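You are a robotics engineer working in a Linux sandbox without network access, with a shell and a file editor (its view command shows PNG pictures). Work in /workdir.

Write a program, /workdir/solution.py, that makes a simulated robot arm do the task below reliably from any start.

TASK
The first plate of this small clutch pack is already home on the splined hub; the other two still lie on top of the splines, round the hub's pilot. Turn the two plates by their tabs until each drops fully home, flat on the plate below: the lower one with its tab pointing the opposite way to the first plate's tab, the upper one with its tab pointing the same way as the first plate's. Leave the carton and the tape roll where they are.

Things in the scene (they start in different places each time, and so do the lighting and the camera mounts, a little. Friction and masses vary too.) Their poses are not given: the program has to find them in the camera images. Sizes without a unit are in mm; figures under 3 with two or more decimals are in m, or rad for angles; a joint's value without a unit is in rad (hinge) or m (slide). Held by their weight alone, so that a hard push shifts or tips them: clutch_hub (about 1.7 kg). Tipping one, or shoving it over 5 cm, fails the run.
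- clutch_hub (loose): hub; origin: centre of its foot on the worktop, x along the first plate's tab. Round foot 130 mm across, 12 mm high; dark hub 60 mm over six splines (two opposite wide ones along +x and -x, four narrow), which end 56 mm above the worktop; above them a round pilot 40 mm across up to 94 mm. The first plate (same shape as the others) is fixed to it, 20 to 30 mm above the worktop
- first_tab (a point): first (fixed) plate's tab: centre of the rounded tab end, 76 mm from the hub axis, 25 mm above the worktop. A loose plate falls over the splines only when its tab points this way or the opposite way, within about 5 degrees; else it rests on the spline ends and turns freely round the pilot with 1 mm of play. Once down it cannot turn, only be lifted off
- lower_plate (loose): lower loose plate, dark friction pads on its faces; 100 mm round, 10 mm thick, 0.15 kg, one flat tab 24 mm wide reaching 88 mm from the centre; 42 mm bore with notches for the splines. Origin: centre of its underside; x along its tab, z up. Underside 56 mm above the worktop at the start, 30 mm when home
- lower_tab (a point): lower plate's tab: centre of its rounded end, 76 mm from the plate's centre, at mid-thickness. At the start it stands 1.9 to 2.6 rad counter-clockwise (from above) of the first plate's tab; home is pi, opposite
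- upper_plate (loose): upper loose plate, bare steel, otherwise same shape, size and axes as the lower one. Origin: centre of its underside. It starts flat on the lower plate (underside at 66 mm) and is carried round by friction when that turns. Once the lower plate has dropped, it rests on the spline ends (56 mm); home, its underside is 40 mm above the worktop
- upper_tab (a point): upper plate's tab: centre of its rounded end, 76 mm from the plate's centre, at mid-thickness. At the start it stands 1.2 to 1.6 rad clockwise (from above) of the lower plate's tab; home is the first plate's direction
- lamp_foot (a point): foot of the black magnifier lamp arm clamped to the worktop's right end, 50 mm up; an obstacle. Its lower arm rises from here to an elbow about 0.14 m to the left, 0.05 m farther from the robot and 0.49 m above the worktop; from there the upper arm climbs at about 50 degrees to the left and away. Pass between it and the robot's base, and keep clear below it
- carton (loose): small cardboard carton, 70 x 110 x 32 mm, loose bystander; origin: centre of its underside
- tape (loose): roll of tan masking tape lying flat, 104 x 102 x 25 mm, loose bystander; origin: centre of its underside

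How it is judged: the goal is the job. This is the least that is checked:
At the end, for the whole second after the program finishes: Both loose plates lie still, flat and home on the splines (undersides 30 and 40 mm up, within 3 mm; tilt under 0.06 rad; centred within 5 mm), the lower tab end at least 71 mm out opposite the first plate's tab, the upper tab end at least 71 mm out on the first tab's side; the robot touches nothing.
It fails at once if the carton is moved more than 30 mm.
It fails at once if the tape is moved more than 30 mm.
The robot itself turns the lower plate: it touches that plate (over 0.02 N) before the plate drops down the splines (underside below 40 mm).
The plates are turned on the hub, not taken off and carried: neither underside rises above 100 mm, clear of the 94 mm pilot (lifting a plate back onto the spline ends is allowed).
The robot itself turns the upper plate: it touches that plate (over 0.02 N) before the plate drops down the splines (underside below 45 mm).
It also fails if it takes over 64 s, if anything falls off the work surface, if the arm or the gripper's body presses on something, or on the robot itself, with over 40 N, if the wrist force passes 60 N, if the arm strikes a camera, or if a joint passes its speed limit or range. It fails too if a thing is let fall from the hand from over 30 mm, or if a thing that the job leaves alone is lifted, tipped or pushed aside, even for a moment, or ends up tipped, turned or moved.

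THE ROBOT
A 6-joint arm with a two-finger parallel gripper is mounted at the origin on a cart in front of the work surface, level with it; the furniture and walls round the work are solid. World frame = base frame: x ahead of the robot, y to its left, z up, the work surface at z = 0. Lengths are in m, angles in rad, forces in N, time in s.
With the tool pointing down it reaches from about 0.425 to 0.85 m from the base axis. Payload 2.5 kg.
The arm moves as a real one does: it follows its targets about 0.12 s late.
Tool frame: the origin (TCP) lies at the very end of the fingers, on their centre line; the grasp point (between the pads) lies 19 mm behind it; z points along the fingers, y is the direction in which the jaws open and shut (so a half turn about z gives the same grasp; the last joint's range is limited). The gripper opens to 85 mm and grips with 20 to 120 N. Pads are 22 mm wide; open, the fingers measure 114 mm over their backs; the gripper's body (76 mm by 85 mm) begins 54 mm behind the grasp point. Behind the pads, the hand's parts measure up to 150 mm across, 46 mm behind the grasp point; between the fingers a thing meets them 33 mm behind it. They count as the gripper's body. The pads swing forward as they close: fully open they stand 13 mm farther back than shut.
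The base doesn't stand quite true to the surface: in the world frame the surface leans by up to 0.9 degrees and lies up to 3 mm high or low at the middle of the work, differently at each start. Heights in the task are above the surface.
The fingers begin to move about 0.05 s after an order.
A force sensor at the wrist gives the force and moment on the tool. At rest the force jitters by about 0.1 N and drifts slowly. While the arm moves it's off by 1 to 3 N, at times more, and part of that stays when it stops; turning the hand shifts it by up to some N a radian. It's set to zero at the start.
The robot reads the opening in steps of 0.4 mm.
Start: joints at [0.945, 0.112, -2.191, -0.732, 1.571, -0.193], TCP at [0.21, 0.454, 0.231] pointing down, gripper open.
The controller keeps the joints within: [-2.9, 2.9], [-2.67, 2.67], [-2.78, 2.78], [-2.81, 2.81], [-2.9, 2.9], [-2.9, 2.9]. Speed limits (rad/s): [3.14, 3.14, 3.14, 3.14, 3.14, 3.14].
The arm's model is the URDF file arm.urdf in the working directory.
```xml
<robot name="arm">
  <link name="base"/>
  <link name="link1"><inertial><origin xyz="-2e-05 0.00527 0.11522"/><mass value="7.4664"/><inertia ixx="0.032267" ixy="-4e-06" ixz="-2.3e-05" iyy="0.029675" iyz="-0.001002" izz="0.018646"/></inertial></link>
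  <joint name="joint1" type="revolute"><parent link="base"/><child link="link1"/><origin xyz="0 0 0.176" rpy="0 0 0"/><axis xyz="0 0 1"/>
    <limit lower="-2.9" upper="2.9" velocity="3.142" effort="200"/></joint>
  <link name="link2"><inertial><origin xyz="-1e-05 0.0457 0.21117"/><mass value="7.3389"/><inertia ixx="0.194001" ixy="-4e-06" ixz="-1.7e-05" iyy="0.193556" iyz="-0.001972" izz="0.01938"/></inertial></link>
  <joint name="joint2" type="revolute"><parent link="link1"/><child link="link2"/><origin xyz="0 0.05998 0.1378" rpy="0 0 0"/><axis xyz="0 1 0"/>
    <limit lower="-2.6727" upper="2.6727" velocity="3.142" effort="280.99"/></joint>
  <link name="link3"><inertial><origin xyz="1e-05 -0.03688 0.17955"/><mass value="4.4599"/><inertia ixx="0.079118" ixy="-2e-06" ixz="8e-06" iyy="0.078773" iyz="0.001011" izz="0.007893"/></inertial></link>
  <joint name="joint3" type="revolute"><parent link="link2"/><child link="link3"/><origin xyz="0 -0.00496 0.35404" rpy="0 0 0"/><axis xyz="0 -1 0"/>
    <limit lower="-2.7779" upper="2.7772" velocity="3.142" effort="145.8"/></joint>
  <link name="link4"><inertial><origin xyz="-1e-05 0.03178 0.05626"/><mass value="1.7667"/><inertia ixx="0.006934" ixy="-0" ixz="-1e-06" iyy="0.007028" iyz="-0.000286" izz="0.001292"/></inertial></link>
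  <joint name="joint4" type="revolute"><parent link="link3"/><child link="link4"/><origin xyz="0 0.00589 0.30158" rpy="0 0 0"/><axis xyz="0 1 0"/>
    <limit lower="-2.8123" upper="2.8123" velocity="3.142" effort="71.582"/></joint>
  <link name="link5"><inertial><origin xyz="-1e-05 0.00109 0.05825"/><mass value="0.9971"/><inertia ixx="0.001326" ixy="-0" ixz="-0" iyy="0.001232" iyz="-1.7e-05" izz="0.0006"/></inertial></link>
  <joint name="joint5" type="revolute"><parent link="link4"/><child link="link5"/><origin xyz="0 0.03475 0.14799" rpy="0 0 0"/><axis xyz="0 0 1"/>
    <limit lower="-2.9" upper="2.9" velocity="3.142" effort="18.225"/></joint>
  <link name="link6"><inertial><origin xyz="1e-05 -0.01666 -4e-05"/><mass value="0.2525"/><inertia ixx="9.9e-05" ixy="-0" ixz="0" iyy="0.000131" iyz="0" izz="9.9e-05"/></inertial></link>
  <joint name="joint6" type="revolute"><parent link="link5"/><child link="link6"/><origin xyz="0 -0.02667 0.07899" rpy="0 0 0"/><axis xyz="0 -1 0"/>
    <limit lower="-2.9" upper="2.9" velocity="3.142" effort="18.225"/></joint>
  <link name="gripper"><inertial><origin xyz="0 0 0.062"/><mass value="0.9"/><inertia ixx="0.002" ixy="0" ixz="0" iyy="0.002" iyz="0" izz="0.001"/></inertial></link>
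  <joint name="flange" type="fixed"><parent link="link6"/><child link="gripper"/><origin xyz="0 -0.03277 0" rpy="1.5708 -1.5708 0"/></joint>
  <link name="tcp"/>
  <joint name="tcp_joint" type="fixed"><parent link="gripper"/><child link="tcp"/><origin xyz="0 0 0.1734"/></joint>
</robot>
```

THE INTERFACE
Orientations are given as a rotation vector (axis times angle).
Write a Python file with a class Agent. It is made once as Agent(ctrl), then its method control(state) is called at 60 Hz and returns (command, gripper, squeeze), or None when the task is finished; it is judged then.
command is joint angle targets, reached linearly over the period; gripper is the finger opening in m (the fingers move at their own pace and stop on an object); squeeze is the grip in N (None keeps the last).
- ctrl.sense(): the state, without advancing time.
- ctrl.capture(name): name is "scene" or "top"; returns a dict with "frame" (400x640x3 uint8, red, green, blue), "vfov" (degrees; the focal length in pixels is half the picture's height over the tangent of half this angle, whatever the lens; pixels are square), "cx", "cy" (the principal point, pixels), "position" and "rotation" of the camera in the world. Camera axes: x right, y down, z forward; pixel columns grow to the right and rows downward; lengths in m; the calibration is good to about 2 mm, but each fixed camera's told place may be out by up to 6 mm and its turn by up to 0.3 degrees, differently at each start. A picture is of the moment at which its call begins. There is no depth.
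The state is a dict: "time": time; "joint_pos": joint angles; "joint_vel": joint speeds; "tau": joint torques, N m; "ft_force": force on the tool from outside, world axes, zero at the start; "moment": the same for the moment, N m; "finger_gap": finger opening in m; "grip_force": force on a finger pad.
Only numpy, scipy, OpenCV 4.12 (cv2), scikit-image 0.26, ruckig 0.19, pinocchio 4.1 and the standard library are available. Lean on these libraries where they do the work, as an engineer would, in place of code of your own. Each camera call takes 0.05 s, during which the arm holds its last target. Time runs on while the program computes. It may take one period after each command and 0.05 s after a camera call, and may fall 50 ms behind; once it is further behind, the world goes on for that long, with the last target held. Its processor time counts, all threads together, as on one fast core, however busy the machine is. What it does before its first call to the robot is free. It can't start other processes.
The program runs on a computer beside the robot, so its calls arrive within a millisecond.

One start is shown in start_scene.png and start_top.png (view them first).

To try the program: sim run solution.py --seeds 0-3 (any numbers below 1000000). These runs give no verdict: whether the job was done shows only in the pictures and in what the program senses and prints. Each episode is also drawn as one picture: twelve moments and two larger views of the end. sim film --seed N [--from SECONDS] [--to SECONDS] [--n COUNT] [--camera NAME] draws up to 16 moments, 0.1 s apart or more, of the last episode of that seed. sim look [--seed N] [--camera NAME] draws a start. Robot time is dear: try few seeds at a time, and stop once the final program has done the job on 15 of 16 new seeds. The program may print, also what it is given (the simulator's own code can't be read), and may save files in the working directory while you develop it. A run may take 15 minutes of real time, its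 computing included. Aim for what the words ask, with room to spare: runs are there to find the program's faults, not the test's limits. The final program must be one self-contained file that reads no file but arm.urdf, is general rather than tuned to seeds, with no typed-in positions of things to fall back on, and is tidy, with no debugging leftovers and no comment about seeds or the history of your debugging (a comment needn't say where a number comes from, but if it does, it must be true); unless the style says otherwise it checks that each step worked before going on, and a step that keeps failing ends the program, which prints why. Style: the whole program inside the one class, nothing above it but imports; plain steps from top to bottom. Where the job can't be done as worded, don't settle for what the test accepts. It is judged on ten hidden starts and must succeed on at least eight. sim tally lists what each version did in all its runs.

View /workdir/start_scene.png

View /workdir/start_top.png

```bash
cd /workdir; ls -la; sim --help; nproc; which python python3
```

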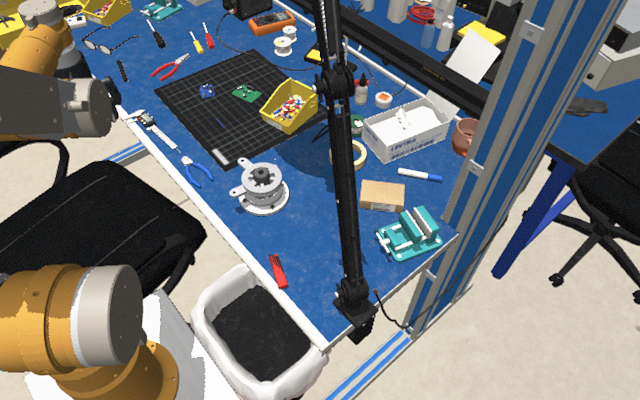

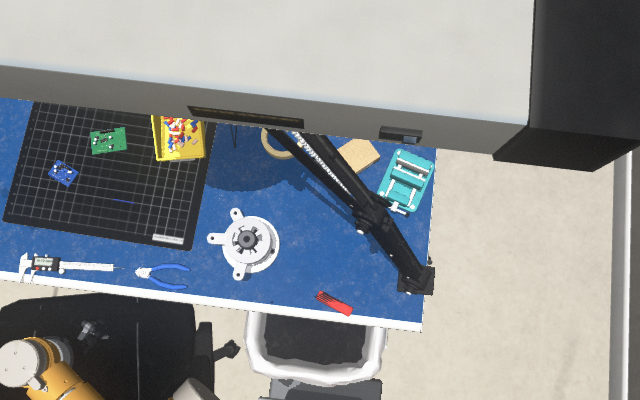

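```text
total 852
drwxr-xr-x  3 agent agent   4096 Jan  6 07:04 .
drwxr-xr-x 23 root  root    4096 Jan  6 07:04 ..
-rw-r--r--  1 agent agent   3065 Jan  1  1970 arm.urdf
drwxr-xr-x  2 agent agent   4096 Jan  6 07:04 pics
-rw-r--r--  1 agent agent 477642 Jan  1  1970 start_scene.png
-rw-r--r--  1 agent agent 373421 Jan  1  1970 start_top.png
usage: sim [-h] {run,look,film,tally} ...

positional arguments:
  {run,look,film,tally}

options:
  -h, --help            show this help message and exit
4
/bin/python
/bin/python3
```

```bash
cd /workdir; sim run --help; sim look --help; sim film --help; ls pics; mkdir -p dev data
cat > dev/grab.py <<'E'
import numpy as np, pickle, time, os
class Agent:
    def __init__(s, ctrl):
        d={n:ctrl.capture(n) for n in ("scene","top")}
        d['state']=ctrl.sense()
        for n in ("scene","top"): print({k:v for k,v in d[n].items() if k!='frame'})
        k=len(os.listdir('/workdir/data'))
        pickle.dump(d,open('/workdir/data/g%d_%d.pkl'%(k,os.getpid()),'wb'))
        print(k,d['state'])
    def control(s,st): return None
E
sim run dev/grab.py --seeds 0-0; ls data pics
```

```text
usage: sim run [-h] [--seeds SEEDS] [--film] program

positional arguments:
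  program

options:
  -h, --help     show this help message and exit
  --seeds SEEDS
  --film
usage: sim look [-h] [--seed SEED] [--camera CAMERA]

options:
  -h, --help       show this help message and exit
  --seed SEED
  --camera CAMERA
usage: sim film [-h] [--seed SEED] [--from START] [--to STOP] [--n N]
                [--camera CAMERA]

options:
  -h, --help       show this help message and exit
  --seed SEED
  --from START
  --to STOP
  --n N
  --camera CAMERA
seed 0: ran (1.4 s)
  peaks (forces smoothed over 0.04 s; joint_speed as a share of its limit): {'wrist_N': 0.03, 'joint_speed': 0.0}
  printed:
    {'vfov': 47.63529582590795, 'cx': 319.12063014236344, 'cy': 190.1801527901336, 'position': array([ 0.10362152, -0.45743103,  0.9171656 ]), 'rotation': array([-2.29269897,  0.89205755, -0.28954636])}
    {'vfov': 36.25262619083122, 'cx': 316.60970362906016, 'cy': 195.58398895663686, 'position': array([0.35059647, 0.04276055, 1.36481479]), 'rotation': array([-2.09454868,  2.10074471, -0.13171519])}
    0 {'time': 0.1, 'joint_pos': array([ 0.94451116,  0.11150764, -2.19804088, -0.72723461,  1.57080384,
           -0.19249208]), 'joint_vel': array([ 0.00402005,  0.00242993,  0.00057764,  0.00159107, -0.00149324,
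            0.00227494]), 'tau': array([-1.32055169e-01, -3.05477847e+01,  1.95655487e+01, -5.76323948e+00,
           -9.20413570e-03,  2.16014778e-03]), 'ft_force': array([ 0.00399841, -0.15083075,  0.05300175]), 'moment': array([-0.00158894,  0.00273502,  0.00065828]), 'grip_force': 0.0, 'finger_gap': 0.08532000000000001}
1 run
data:
g0_922.pkl

pics:
```

```bash
cd /workdir; sim run dev/grab.py --seeds 1-11 | grep -v -e tau -e '^   *-' | cut -c1-220; ls data pics; sim look --seed 1; sim look --seed 1 --camera x
```

```text
seed 1: ran (1.5 s, 0.1 s of it while the program computed)
  peaks (forces smoothed over 0.04 s; joint_speed as a share of its limit): {'wrist_N': 0.05, 'joint_speed': 0.0}
  printed:
    {'vfov': 47.63529582590795, 'cx': 319.12063014236344, 'cy': 190.1801527901336, 'position': array([ 0.13104028, -0.43061053,  0.92765629]), 'rotation': array([-2.30531764,  0.87971871, -0.30513841])}
    {'vfov': 36.25262619083122, 'cx': 316.60970362906016, 'cy': 195.58398895663686, 'position': array([0.36690227, 0.04458306, 1.36074468]), 'rotation': array([-2.0983062 ,  2.14785659, -0.10669372])}
    1 {'time': 0.2, 'joint_pos': array([ 0.94459771,  0.1115136 , -2.19810184, -0.72720441,  1.57083295,
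seed 2: ran (1.4 s)
  peaks (forces smoothed over 0.04 s; joint_speed as a share of its limit): {'wrist_N': 0.28, 'joint_speed': 0.0}
  printed:
    {'vfov': 47.63529582590795, 'cx': 319.12063014236344, 'cy': 190.1801527901336, 'position': array([ 0.09627716, -0.45966792,  0.91992048]), 'rotation': array([-2.30460084,  0.86429983, -0.31412754])}
    {'vfov': 36.25262619083122, 'cx': 316.60970362906016, 'cy': 195.58398895663686, 'position': array([0.33263234, 0.02151823, 1.38489995]), 'rotation': array([-2.05797704,  2.13179858, -0.11933605])}
    4 {'time': 0.1, 'joint_pos': array([ 0.94450357,  0.1165545 , -2.19816117, -0.72720457,  1.57080737,
seed 3: ran (1.4 s)
  peaks (forces smoothed over 0.04 s; joint_speed as a share of its limit): {'wrist_N': 0.27, 'joint_speed': 0.0}
  printed:
    {'vfov': 47.63529582590795, 'cx': 319.12063014236344, 'cy': 190.1801527901336, 'position': array([ 0.09448854, -0.44237609,  0.92001815]), 'rotation': array([-2.31830729,  0.80290205, -0.33665236])}
    {'vfov': 36.25262619083122, 'cx': 316.60970362906016, 'cy': 195.58398895663686, 'position': array([0.33101029, 0.02956159, 1.37560857]), 'rotation': array([-2.08033734,  2.11646913, -0.12681805])}
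    2 {'time': 0.1, 'joint_pos': array([ 0.94438678,  0.11656276, -2.19816018, -0.72721035,  1.57077308,
            9.58619016e-03, -6.94168577e-04]), 'ft_force': array([-0.24041191, -0.24889042, -0.2522065 ]), 'moment': array([-0.00217061,  0.00567419, -0.00637385]), 'grip_force': 0.0, 'finger_gap': 0.08532000000000001}
seed 4: ran (1.4 s)
  peaks (forces smoothed over 0.04 s; joint_speed as a share of its limit): {'wrist_N': 0.28, 'joint_speed': 0.0}
  printed:
    {'vfov': 47.63529582590795, 'cx': 319.12063014236344, 'cy': 190.1801527901336, 'position': array([ 0.12312024, -0.4250599 ,  0.95179882]), 'rotation': array([-2.33550272,  0.88760453, -0.30471367])}
    {'vfov': 36.25262619083122, 'cx': 316.60970362906016, 'cy': 195.58398895663686, 'position': array([0.36416417, 0.04526386, 1.3597676 ]), 'rotation': array([-2.06910959,  2.14769493, -0.14076159])}
    2 {'time': 0.1, 'joint_pos': array([ 0.944563  ,  0.11646827, -2.19827706, -0.72715914,  1.57080788,
seed 5: ran (1.46 s, 0.06 s of it while the program computed)
  peaks (forces smoothed over 0.04 s; joint_speed as a share of its limit): {'wrist_N': 0.3, 'joint_speed': 0.0}
  printed:
    {'vfov': 47.63529582590795, 'cx': 319.12063014236344, 'cy': 190.1801527901336, 'position': array([ 0.1105372 , -0.43390626,  0.91268284]), 'rotation': array([-2.26612789,  0.89931506, -0.31931686])}
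    {'vfov': 36.25262619083122, 'cx': 316.60970362906016, 'cy': 195.58398895663686, 'position': array([0.32701479, 0.02402147, 1.38295473]), 'rotation': array([-2.06507785,  2.11939308, -0.13425844])}
    5 {'time': 0.1, 'joint_pos': array([ 0.94449964,  0.11656164, -2.1981717 , -0.7271985 ,  1.57083183,
seed 6: ran (1.4 s)
  peaks (forces smoothed over 0.04 s; joint_speed as a share of its limit): {'wrist_N': 0.03, 'joint_speed': 0.0}
  printed:
    {'vfov': 47.63529582590795, 'cx': 319.12063014236344, 'cy': 190.1801527901336, 'position': array([ 0.13124612, -0.4243544 ,  0.95025578]), 'rotation': array([-2.30722817,  0.90062807, -0.29343799])}
    {'vfov': 36.25262619083122, 'cx': 316.60970362906016, 'cy': 195.58398895663686, 'position': array([0.34924891, 0.01951287, 1.39031763]), 'rotation': array([-2.12802162,  2.08897457, -0.11493137])}
    7 {'time': 0.1, 'joint_pos': array([ 0.94459631,  0.1115181 , -2.19104223, -0.72715464,  1.57082546,
seed 7: ran (1.4 s)
  peaks (forces smoothed over 0.04 s; joint_speed as a share of its limit): {'wrist_N': 0.02, 'joint_speed': 0.0}
  printed:
    {'vfov': 47.63529582590795, 'cx': 319.12063014236344, 'cy': 190.1801527901336, 'position': array([ 0.08304314, -0.45419304,  0.90717864]), 'rotation': array([-2.2530742 ,  0.91191632, -0.33407414])}
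    {'vfov': 36.25262619083122, 'cx': 316.60970362906016, 'cy': 195.58398895663686, 'position': array([0.34181816, 0.03589508, 1.35380778]), 'rotation': array([-2.09216821,  2.13160366, -0.14265218])}
    6 {'time': 0.1, 'joint_pos': array([ 0.94446776,  0.11151432, -2.19104221, -0.72717255,  1.57080204,
seed 8: ran (1.4 s)
  peaks (forces smoothed over 0.04 s; joint_speed as a share of its limit): {'wrist_N': 0.29, 'joint_speed': 0.0}
  printed:
    {'vfov': 47.63529582590795, 'cx': 319.12063014236344, 'cy': 190.1801527901336, 'position': array([ 0.09342505, -0.42911947,  0.94215836]), 'rotation': array([-2.29491771,  0.89731948, -0.34824402])}
    {'vfov': 36.25262619083122, 'cx': 316.60970362906016, 'cy': 195.58398895663686, 'position': array([0.33268796, 0.05002934, 1.37766799]), 'rotation': array([-2.26935466,  1.93926193, -0.18170261])}
    8 {'time': 0.1, 'joint_pos': array([ 0.9445265 ,  0.11647679, -2.19826522, -0.72719189,  1.57080454,
            2.57579973e-03,  3.44942275e-03]), 'ft_force': array([-0.1475456 , -0.35670998, -0.30837216]), 'moment': array([-0.00138498,  0.00519488,  0.00325612]), 'grip_force': 0.0, 'finger_gap': 0.08532000000000001}
seed 9: ran (1.4 s)
  peaks (forces smoothed over 0.04 s; joint_speed as a share of its limit): {'wrist_N': 0.03, 'joint_speed': 0.0}
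  printed:
    {'vfov': 47.63529582590795, 'cx': 319.12063014236344, 'cy': 190.1801527901336, 'position': array([ 0.10922402, -0.41263599,  0.92643191]), 'rotation': array([-2.31426218,  0.90780103, -0.31224705])}
    {'vfov': 36.25262619083122, 'cx': 316.60970362906016, 'cy': 195.58398895663686, 'position': array([0.33817578, 0.04447631, 1.38402977]), 'rotation': array([-2.43338657,  1.72137573, -0.17390646])}
    9 {'time': 0.1, 'joint_pos': array([ 0.94458713,  0.1164257 , -2.19106165, -0.72716519,  1.57081635,
            8.05241721e-04,  1.61236104e-02]), 'ft_force': array([ 0.07847005, -0.08239384, -0.03068393]), 'moment': array([-6.09496578e-05, -1.64065484e-03, -6.58251479e-04]), 'grip_force': 0.0, 'finger_gap': 0.08532000
seed 10: ran (1.4 s)
  peaks (forces smoothed over 0.04 s; joint_speed as a share of its limit): {'wrist_N': 0.03, 'joint_speed': 0.0}
  printed:
    {'vfov': 47.63529582590795, 'cx': 319.12063014236344, 'cy': 190.1801527901336, 'position': array([ 0.09959385, -0.43383384,  0.92134375]), 'rotation': array([-2.29885371,  0.87970176, -0.33511712])}
    {'vfov': 36.25262619083122, 'cx': 316.60970362906016, 'cy': 195.58398895663686, 'position': array([0.35341667, 0.03022574, 1.39195445]), 'rotation': array([-2.07718456,  2.14834326, -0.12738704])}
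    10 {'time': 0.1, 'joint_pos': array([ 0.9445838 ,  0.11151415, -2.19807708, -0.72720495,  1.57082177,
seed 11: ran (1.4 s)
  peaks (forces smoothed over 0.04 s; joint_speed as a share of its limit): {'wrist_N': 0.03, 'joint_speed': 0.0}
  printed:
    {'vfov': 47.63529582590795, 'cx': 319.12063014236344, 'cy': 190.1801527901336, 'position': array([ 0.08522007, -0.4214021 ,  0.93697092]), 'rotation': array([-2.32504   ,  0.84530122, -0.3331323 ])}
    {'vfov': 36.25262619083122, 'cx': 316.60970362906016, 'cy': 195.58398895663686, 'position': array([0.31964306, 0.04703974, 1.35210027]), 'rotation': array([-2.3601173 ,  1.8040531 , -0.20200323])}
    11 {'time': 0.1, 'joint_pos': array([ 0.94445794,  0.11647893, -2.19104603, -0.72718696,  1.57077317,
            6.10062711e-03, -5.01696848e-04]), 'ft_force': array([-0.00551397,  0.01867717, -0.14615227]), 'moment': array([ 0.00013416, -0.0033743 , -0.00570157]), 'grip_force': 0.0, 'finger_gap': 0.08532000000000001}
11 run
data:
g0_922.pkl
g10_1024.pkl
g11_1032.pkl
g1_961.pkl
g2_957.pkl
g2_958.pkl
g4_956.pkl
g5_989.pkl
g6_995.pkl
g7_992.pkl
g8_998.pkl
g9_1016.pkl

pics:
picture: /workdir/pics/look_1.png
refused: cameras: scene, top
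```

```bash
cd /workdir; cat > dev/m.py <<'E'
import pickle,glob,cv2,numpy as np
fs=sorted(glob.glob('data/g*.pkl'))
D=[pickle.load(open(f,'rb')) for f in fs]
for n in('top','scene'):
    im=np.vstack([np.hstack([D[3*r+c][n]['frame'] for c in range(3)]) for r in range(4)])
    cv2.imwrite(f'pics/all_{n}.png',im[...,::-1])
d=D[0]
a=cv2.resize(d['top']['frame'][190:290,195:295],None,fx=8,fy=8,interpolation=cv2.INTER_CUBIC)
b=cv2.resize(d['scene']['frame'][135:235,210:310],None,fx=8,fy=8,interpolation=cv2.INTER_CUBIC)
cv2.imwrite('pics/z.png',np.hstack([a,b])[...,::-1])
E
python dev/m.py
```

View /workdir/pics/all_top.png

View /workdir/pics/all_scene.png

View /workdir/pics/z.png

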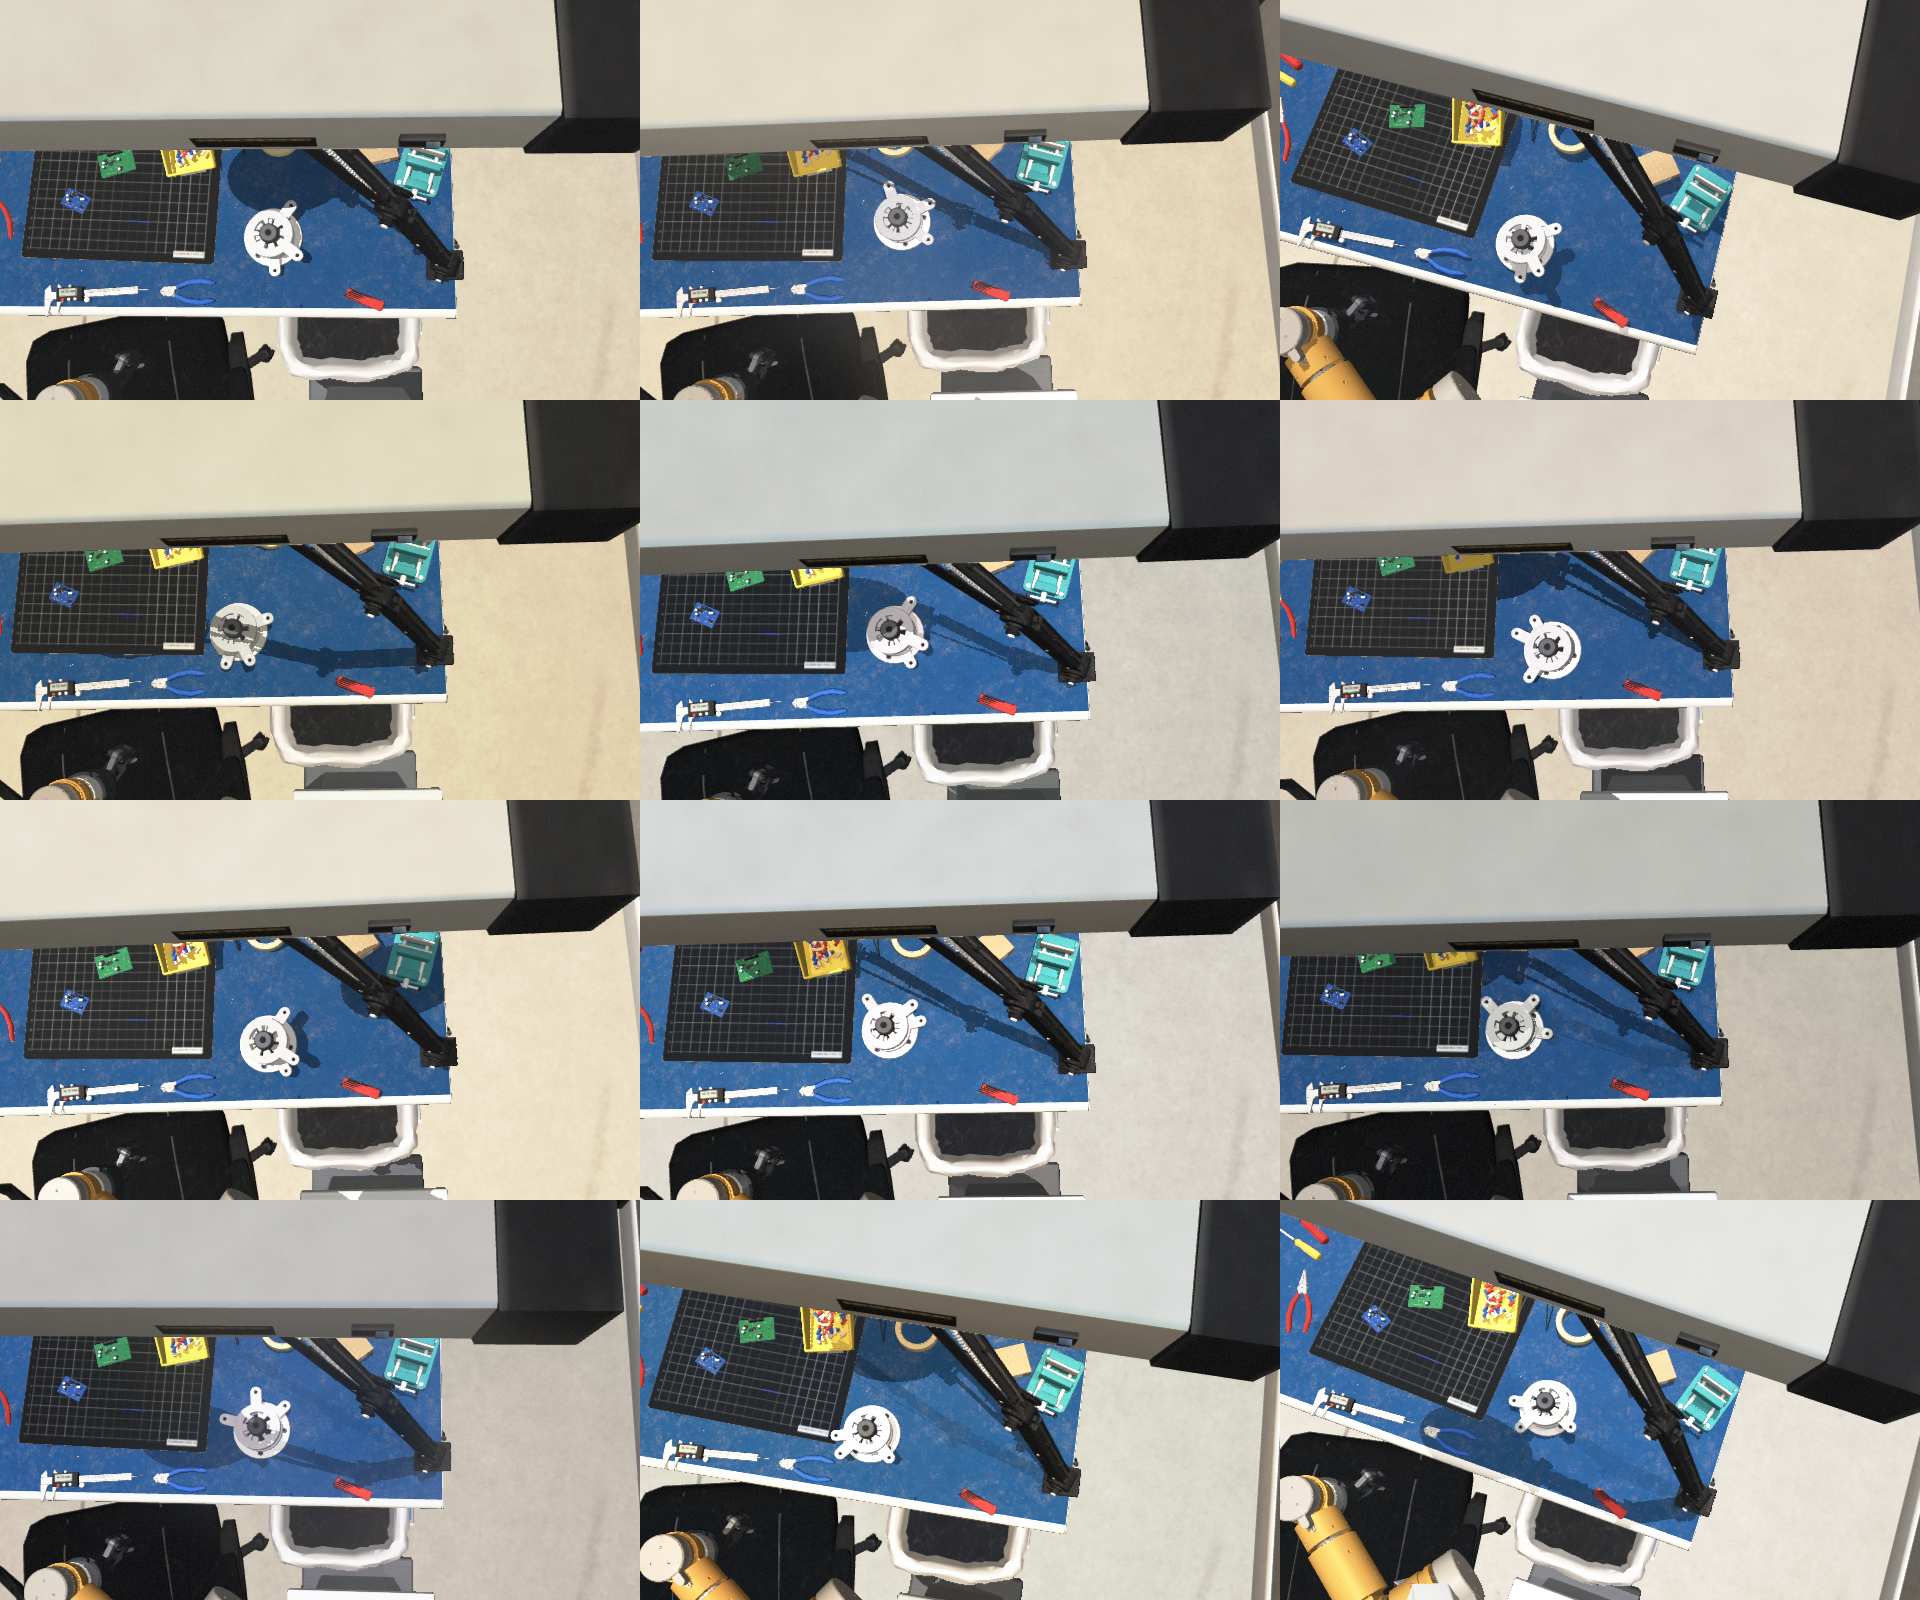

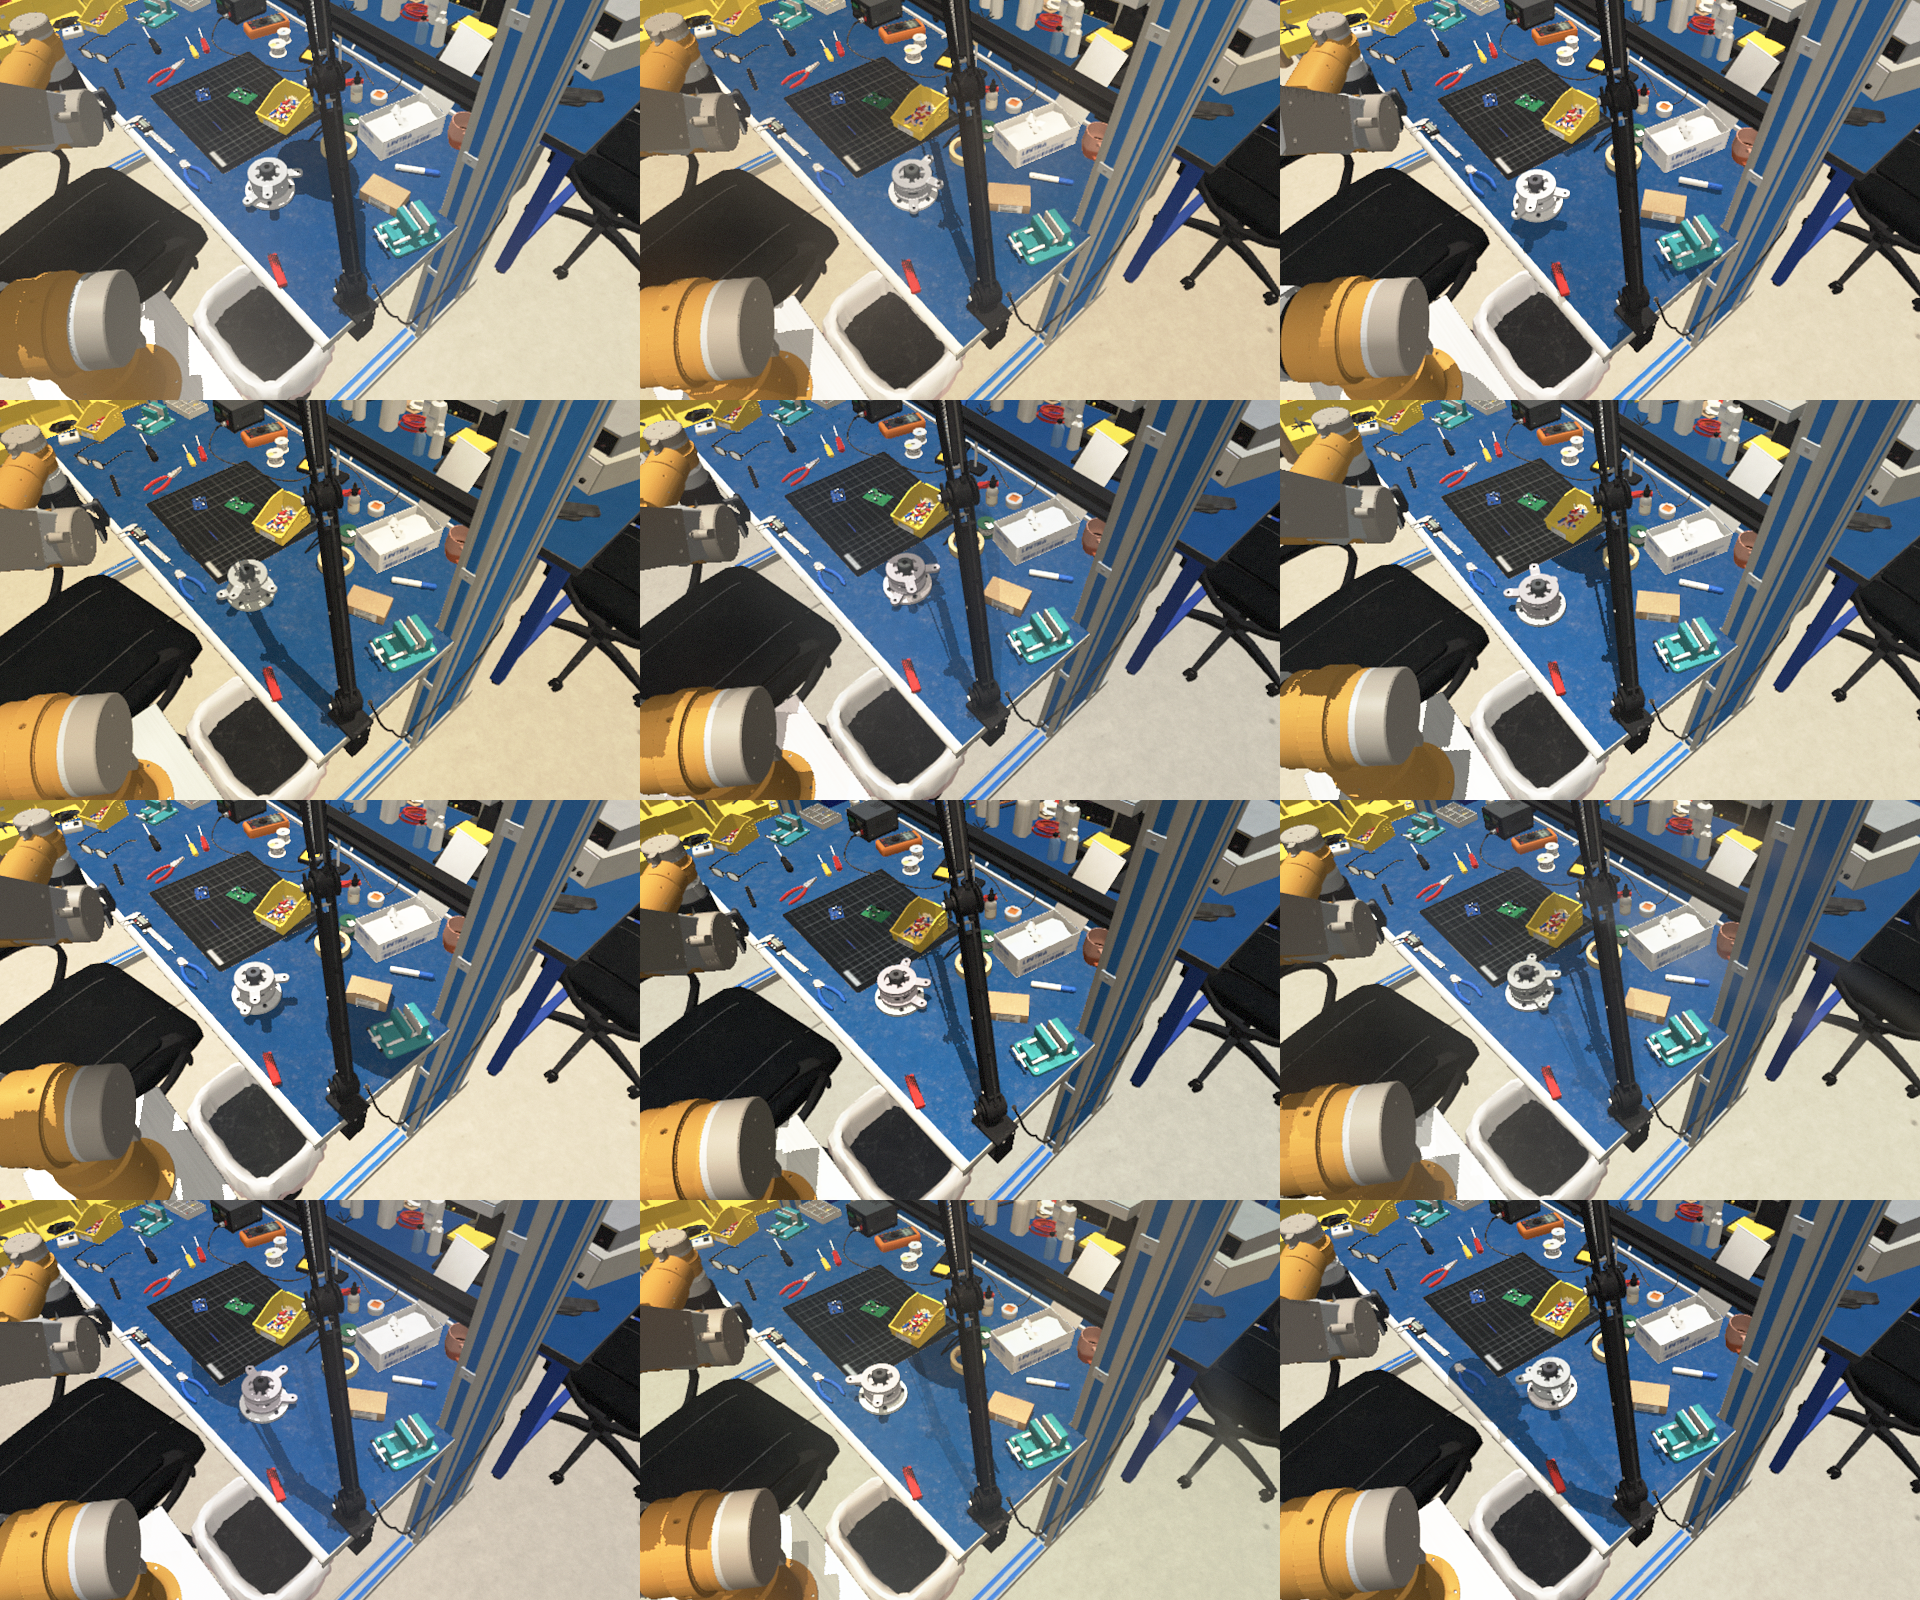

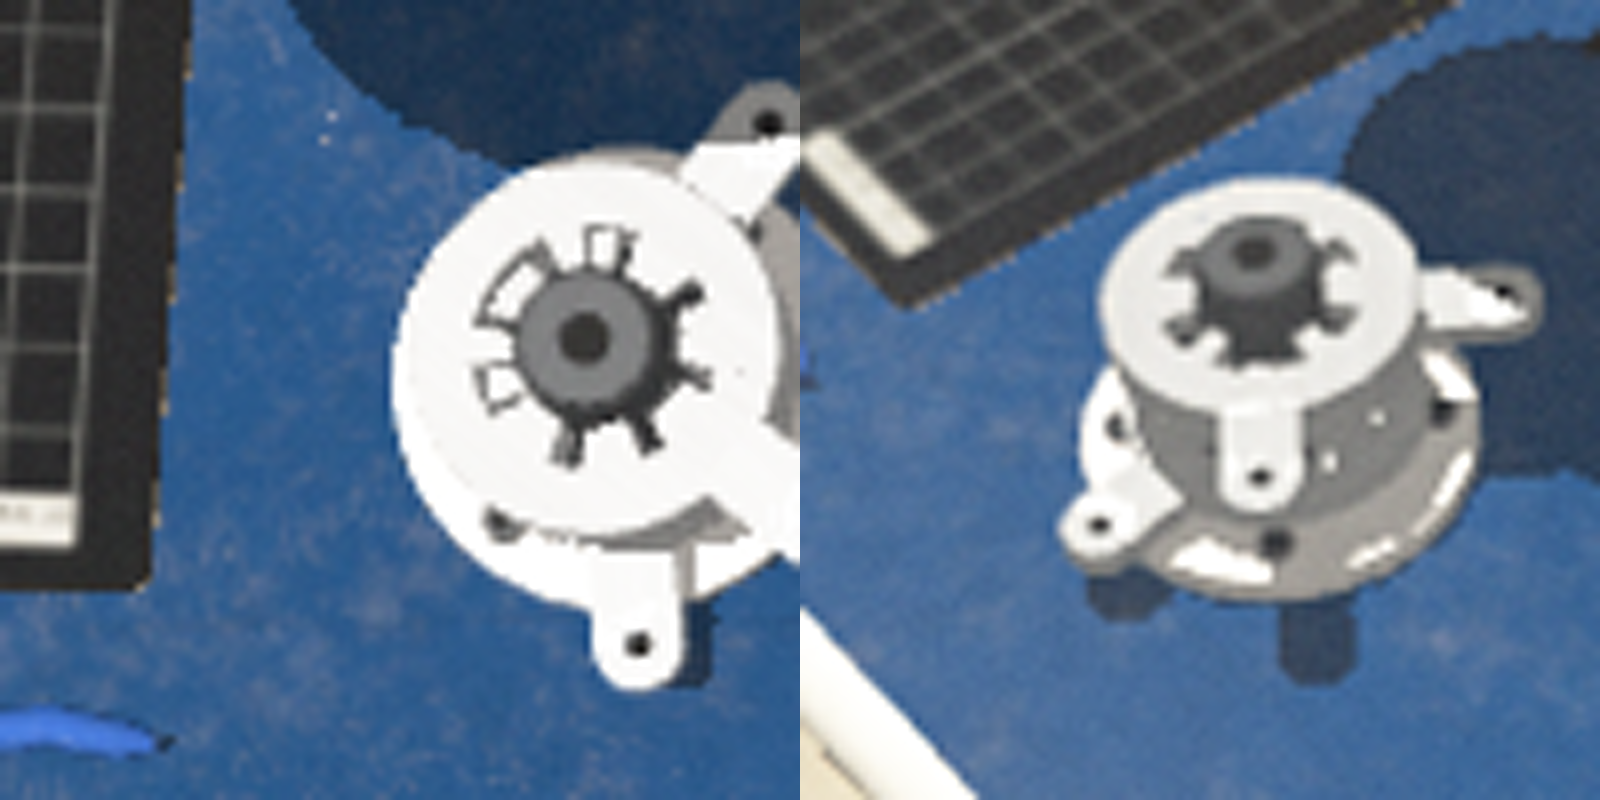

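```bash
cd /workdir; cat > dev/v.py <<'E'
import pickle,glob,cv2,numpy as np,time
from scipy.spatial.transform import Rotation as Rot
fs=sorted(glob.glob('data/g*.pkl'))
D=[pickle.load(open(f,'rb')) for f in fs]
def proj(c,P):
    R=Rot.from_rotvec(c['rotation']).as_matrix();f=200/np.tan(np.radians(c['vfov'])/2)
    p=(P-c['position'])@R
    return p[...,:2]/p[...,2:]*f+[c['cx'],c['cy']]
def steel(fr):
    f=fr.astype(np.float32)
    return np.clip((f[...,0]-np.abs(f[...,2]-f[...,0])*.5-50)/50,0,1)
rows=[]
for d in D:
    row=[]
    for n in('top','scene'):
        c=d[n]; s=steel(c['frame'])
        xs=np.arange(.3,.8,.002);ys=np.arange(-.35,.35,.002)
        X,Y=np.meshgrid(xs,ys,indexing='ij')
        uv=proj(c,np.dstack([X,Y,X*0+.076])).astype(np.float32)
        o=cv2.remap(s,uv,None,cv2.INTER_LINEAR)
        r=np.hypot(*np.mgrid[-45:46,-45:46])*.002
        a=(r>.03)&(r<.05);b=(r>.075)&(r<.09)
        k=a/a.sum()-b/b.sum()
        sc=cv2.filter2D(o,-1,k)
        i=np.unravel_index(sc.argmax(),sc.shape)
        if n=='top': P=np.array([X[i],Y[i],.05])
        print(n,X[i].round(3),Y[i].round(3),sc.max().round(2),end='  ')
        u,v=proj(c,P).astype(int)
        row+= [c['frame'][v-50:v+50,u-50:u+50], np.dstack([s[v-50:v+50,u-50:u+50]*255]*3).astype(np.uint8)]
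    print()
    rows.append(np.hstack(row))
im=np.vstack([np.hstack(rows[2*i:2*i+2]) for i in range(6)])
cv2.imwrite('pics/z.png',cv2.resize(im,None,fx=2.5,fy=2.5,interpolation=cv2.INTER_CUBIC)[...,::-1])
E
python dev/v.py
cat > dev/k.py <<'E'
import pinocchio as pin,numpy as np
from scipy.optimize import least_squares
m=pin.buildModelFromUrdf('arm.urdf');d=m.createData();f=m.getFrameId('tcp')
q0=np.array([0.945, 0.112, -2.191, -0.732, 1.571, -0.193])
pin.framesForwardKinematics(m,d,q0);print(d.oMf[f]);R=d.oMf[f].rotation.copy()
for x in(.35,.38,.4,.425,.5,.6):
  for z in (.055,.15):
    def e(q):
        pin.framesForwardKinematics(m,d,q);return np.r_[d.oMf[f].translation-[x,-.05,z],pin.log3(d.oMf[f].rotation@R.T)]
    r=least_squares(e,q0);print(x,z,r.x.round(2),r.cost<1e-9,[d.oMi[i].translation.round(2) for i in (3,4,5)])
E
python dev/k.py
```

View /workdir/pics/z.png

```text
top 0.5 0.206 0.95  scene 0.666 -0.018 0.85  
top 0.526 0.2 0.93  scene 0.664 0.006 0.92  
top 0.448 0.218 0.97  scene 0.652 -0.014 0.89  
top 0.482 0.274 0.92  scene 0.658 0.002 0.94  
top 0.526 0.228 0.93  scene 0.654 0.01 0.92  
top 0.46 0.216 0.92  scene 0.652 -0.006 0.94  
top 0.476 0.206 0.94  scene 0.65 0.004 0.96  
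top 0.52 0.246 0.93  scene 0.658 0.004 0.92  
top 0.508 0.268 0.88  scene 0.646 -0.008 0.92  
top 0.504 0.218 0.91  scene 0.656 0.01 0.9  
top 0.464 0.272 0.92  scene 0.656 -0.012 0.85  
top 0.516 0.224 0.96  scene 0.65 0.004 0.86  
  R =
    0.419414     0.907795 -0.000287711
    0.907795    -0.419414 -4.42358e-05
-0.000160827  -0.00024263           -1
  p = 0.209905 0.453843 0.231126

0.35 0.055 [-0.42  0.85 -2.82 -2.1   1.57 -1.55] True [array([ 0.26, -0.06,  0.55]), array([0.13, 0.01, 0.29]), array([ 0.28, -0.02,  0.29])]
0.35 0.15 [-0.42  0.04 -2.77 -1.23  1.57 -1.55] True [array([0.03, 0.04, 0.67]), array([0.13, 0.01, 0.38]), array([ 0.28, -0.02,  0.38])]
0.38 0.055 [-0.38  0.75 -2.72 -1.89  1.57 -1.52] True [array([ 0.24, -0.04,  0.57]), array([0.16, 0.  , 0.29]), array([ 0.31, -0.02,  0.29])]
0.38 0.15 [-0.38  0.11 -2.68 -1.22  1.57 -1.52] True [array([0.06, 0.04, 0.67]), array([0.16, 0.  , 0.38]), array([ 0.31, -0.02,  0.38])]
0.4 0.055 [-0.36  0.71 -2.65 -1.79  1.57 -1.5 ] True [array([ 0.24, -0.03,  0.58]), array([ 0.18, -0.  ,  0.29]), array([ 0.33, -0.02,  0.29])]
0.4 0.15 [-0.36  0.15 -2.61 -1.2   1.57 -1.5 ] True [array([0.07, 0.03, 0.66]), array([ 0.18, -0.  ,  0.38]), array([ 0.33, -0.02,  0.38])]
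0.425 0.055 [-0.34  0.69 -2.57 -1.68  1.57 -1.48] True [array([ 0.23, -0.02,  0.59]), array([ 0.2 , -0.01,  0.29]), array([ 0.35, -0.02,  0.29])]
0.425 0.15 [-0.34  0.21 -2.53 -1.17  1.57 -1.48] True [array([0.09, 0.03, 0.66]), array([ 0.2 , -0.01,  0.38]), array([ 0.35, -0.02,  0.38])]
0.5 0.055 [-0.29  0.69 -2.32 -1.43  1.57 -1.43] True [array([ 0.23, -0.01,  0.59]), array([ 0.27, -0.02,  0.29]), array([ 0.42, -0.03,  0.29])]
0.5 0.15 [-0.29  0.35 -2.29 -1.07  1.57 -1.43] True [array([0.13, 0.02, 0.65]), array([ 0.27, -0.02,  0.38]), array([ 0.42, -0.03,  0.38])]
0.6 0.055 [-0.24  0.78 -1.96 -1.17  1.57 -1.38] True [array([ 0.26, -0.01,  0.57]), array([ 0.37, -0.03,  0.29]), array([ 0.52, -0.03,  0.29])]
0.6 0.15 [-0.24  0.53 -1.94 -0.9   1.57 -1.38] True [array([0.19, 0.01, 0.62]), array([ 0.37, -0.03,  0.38]), array([ 0.52, -0.03,  0.38])]
```

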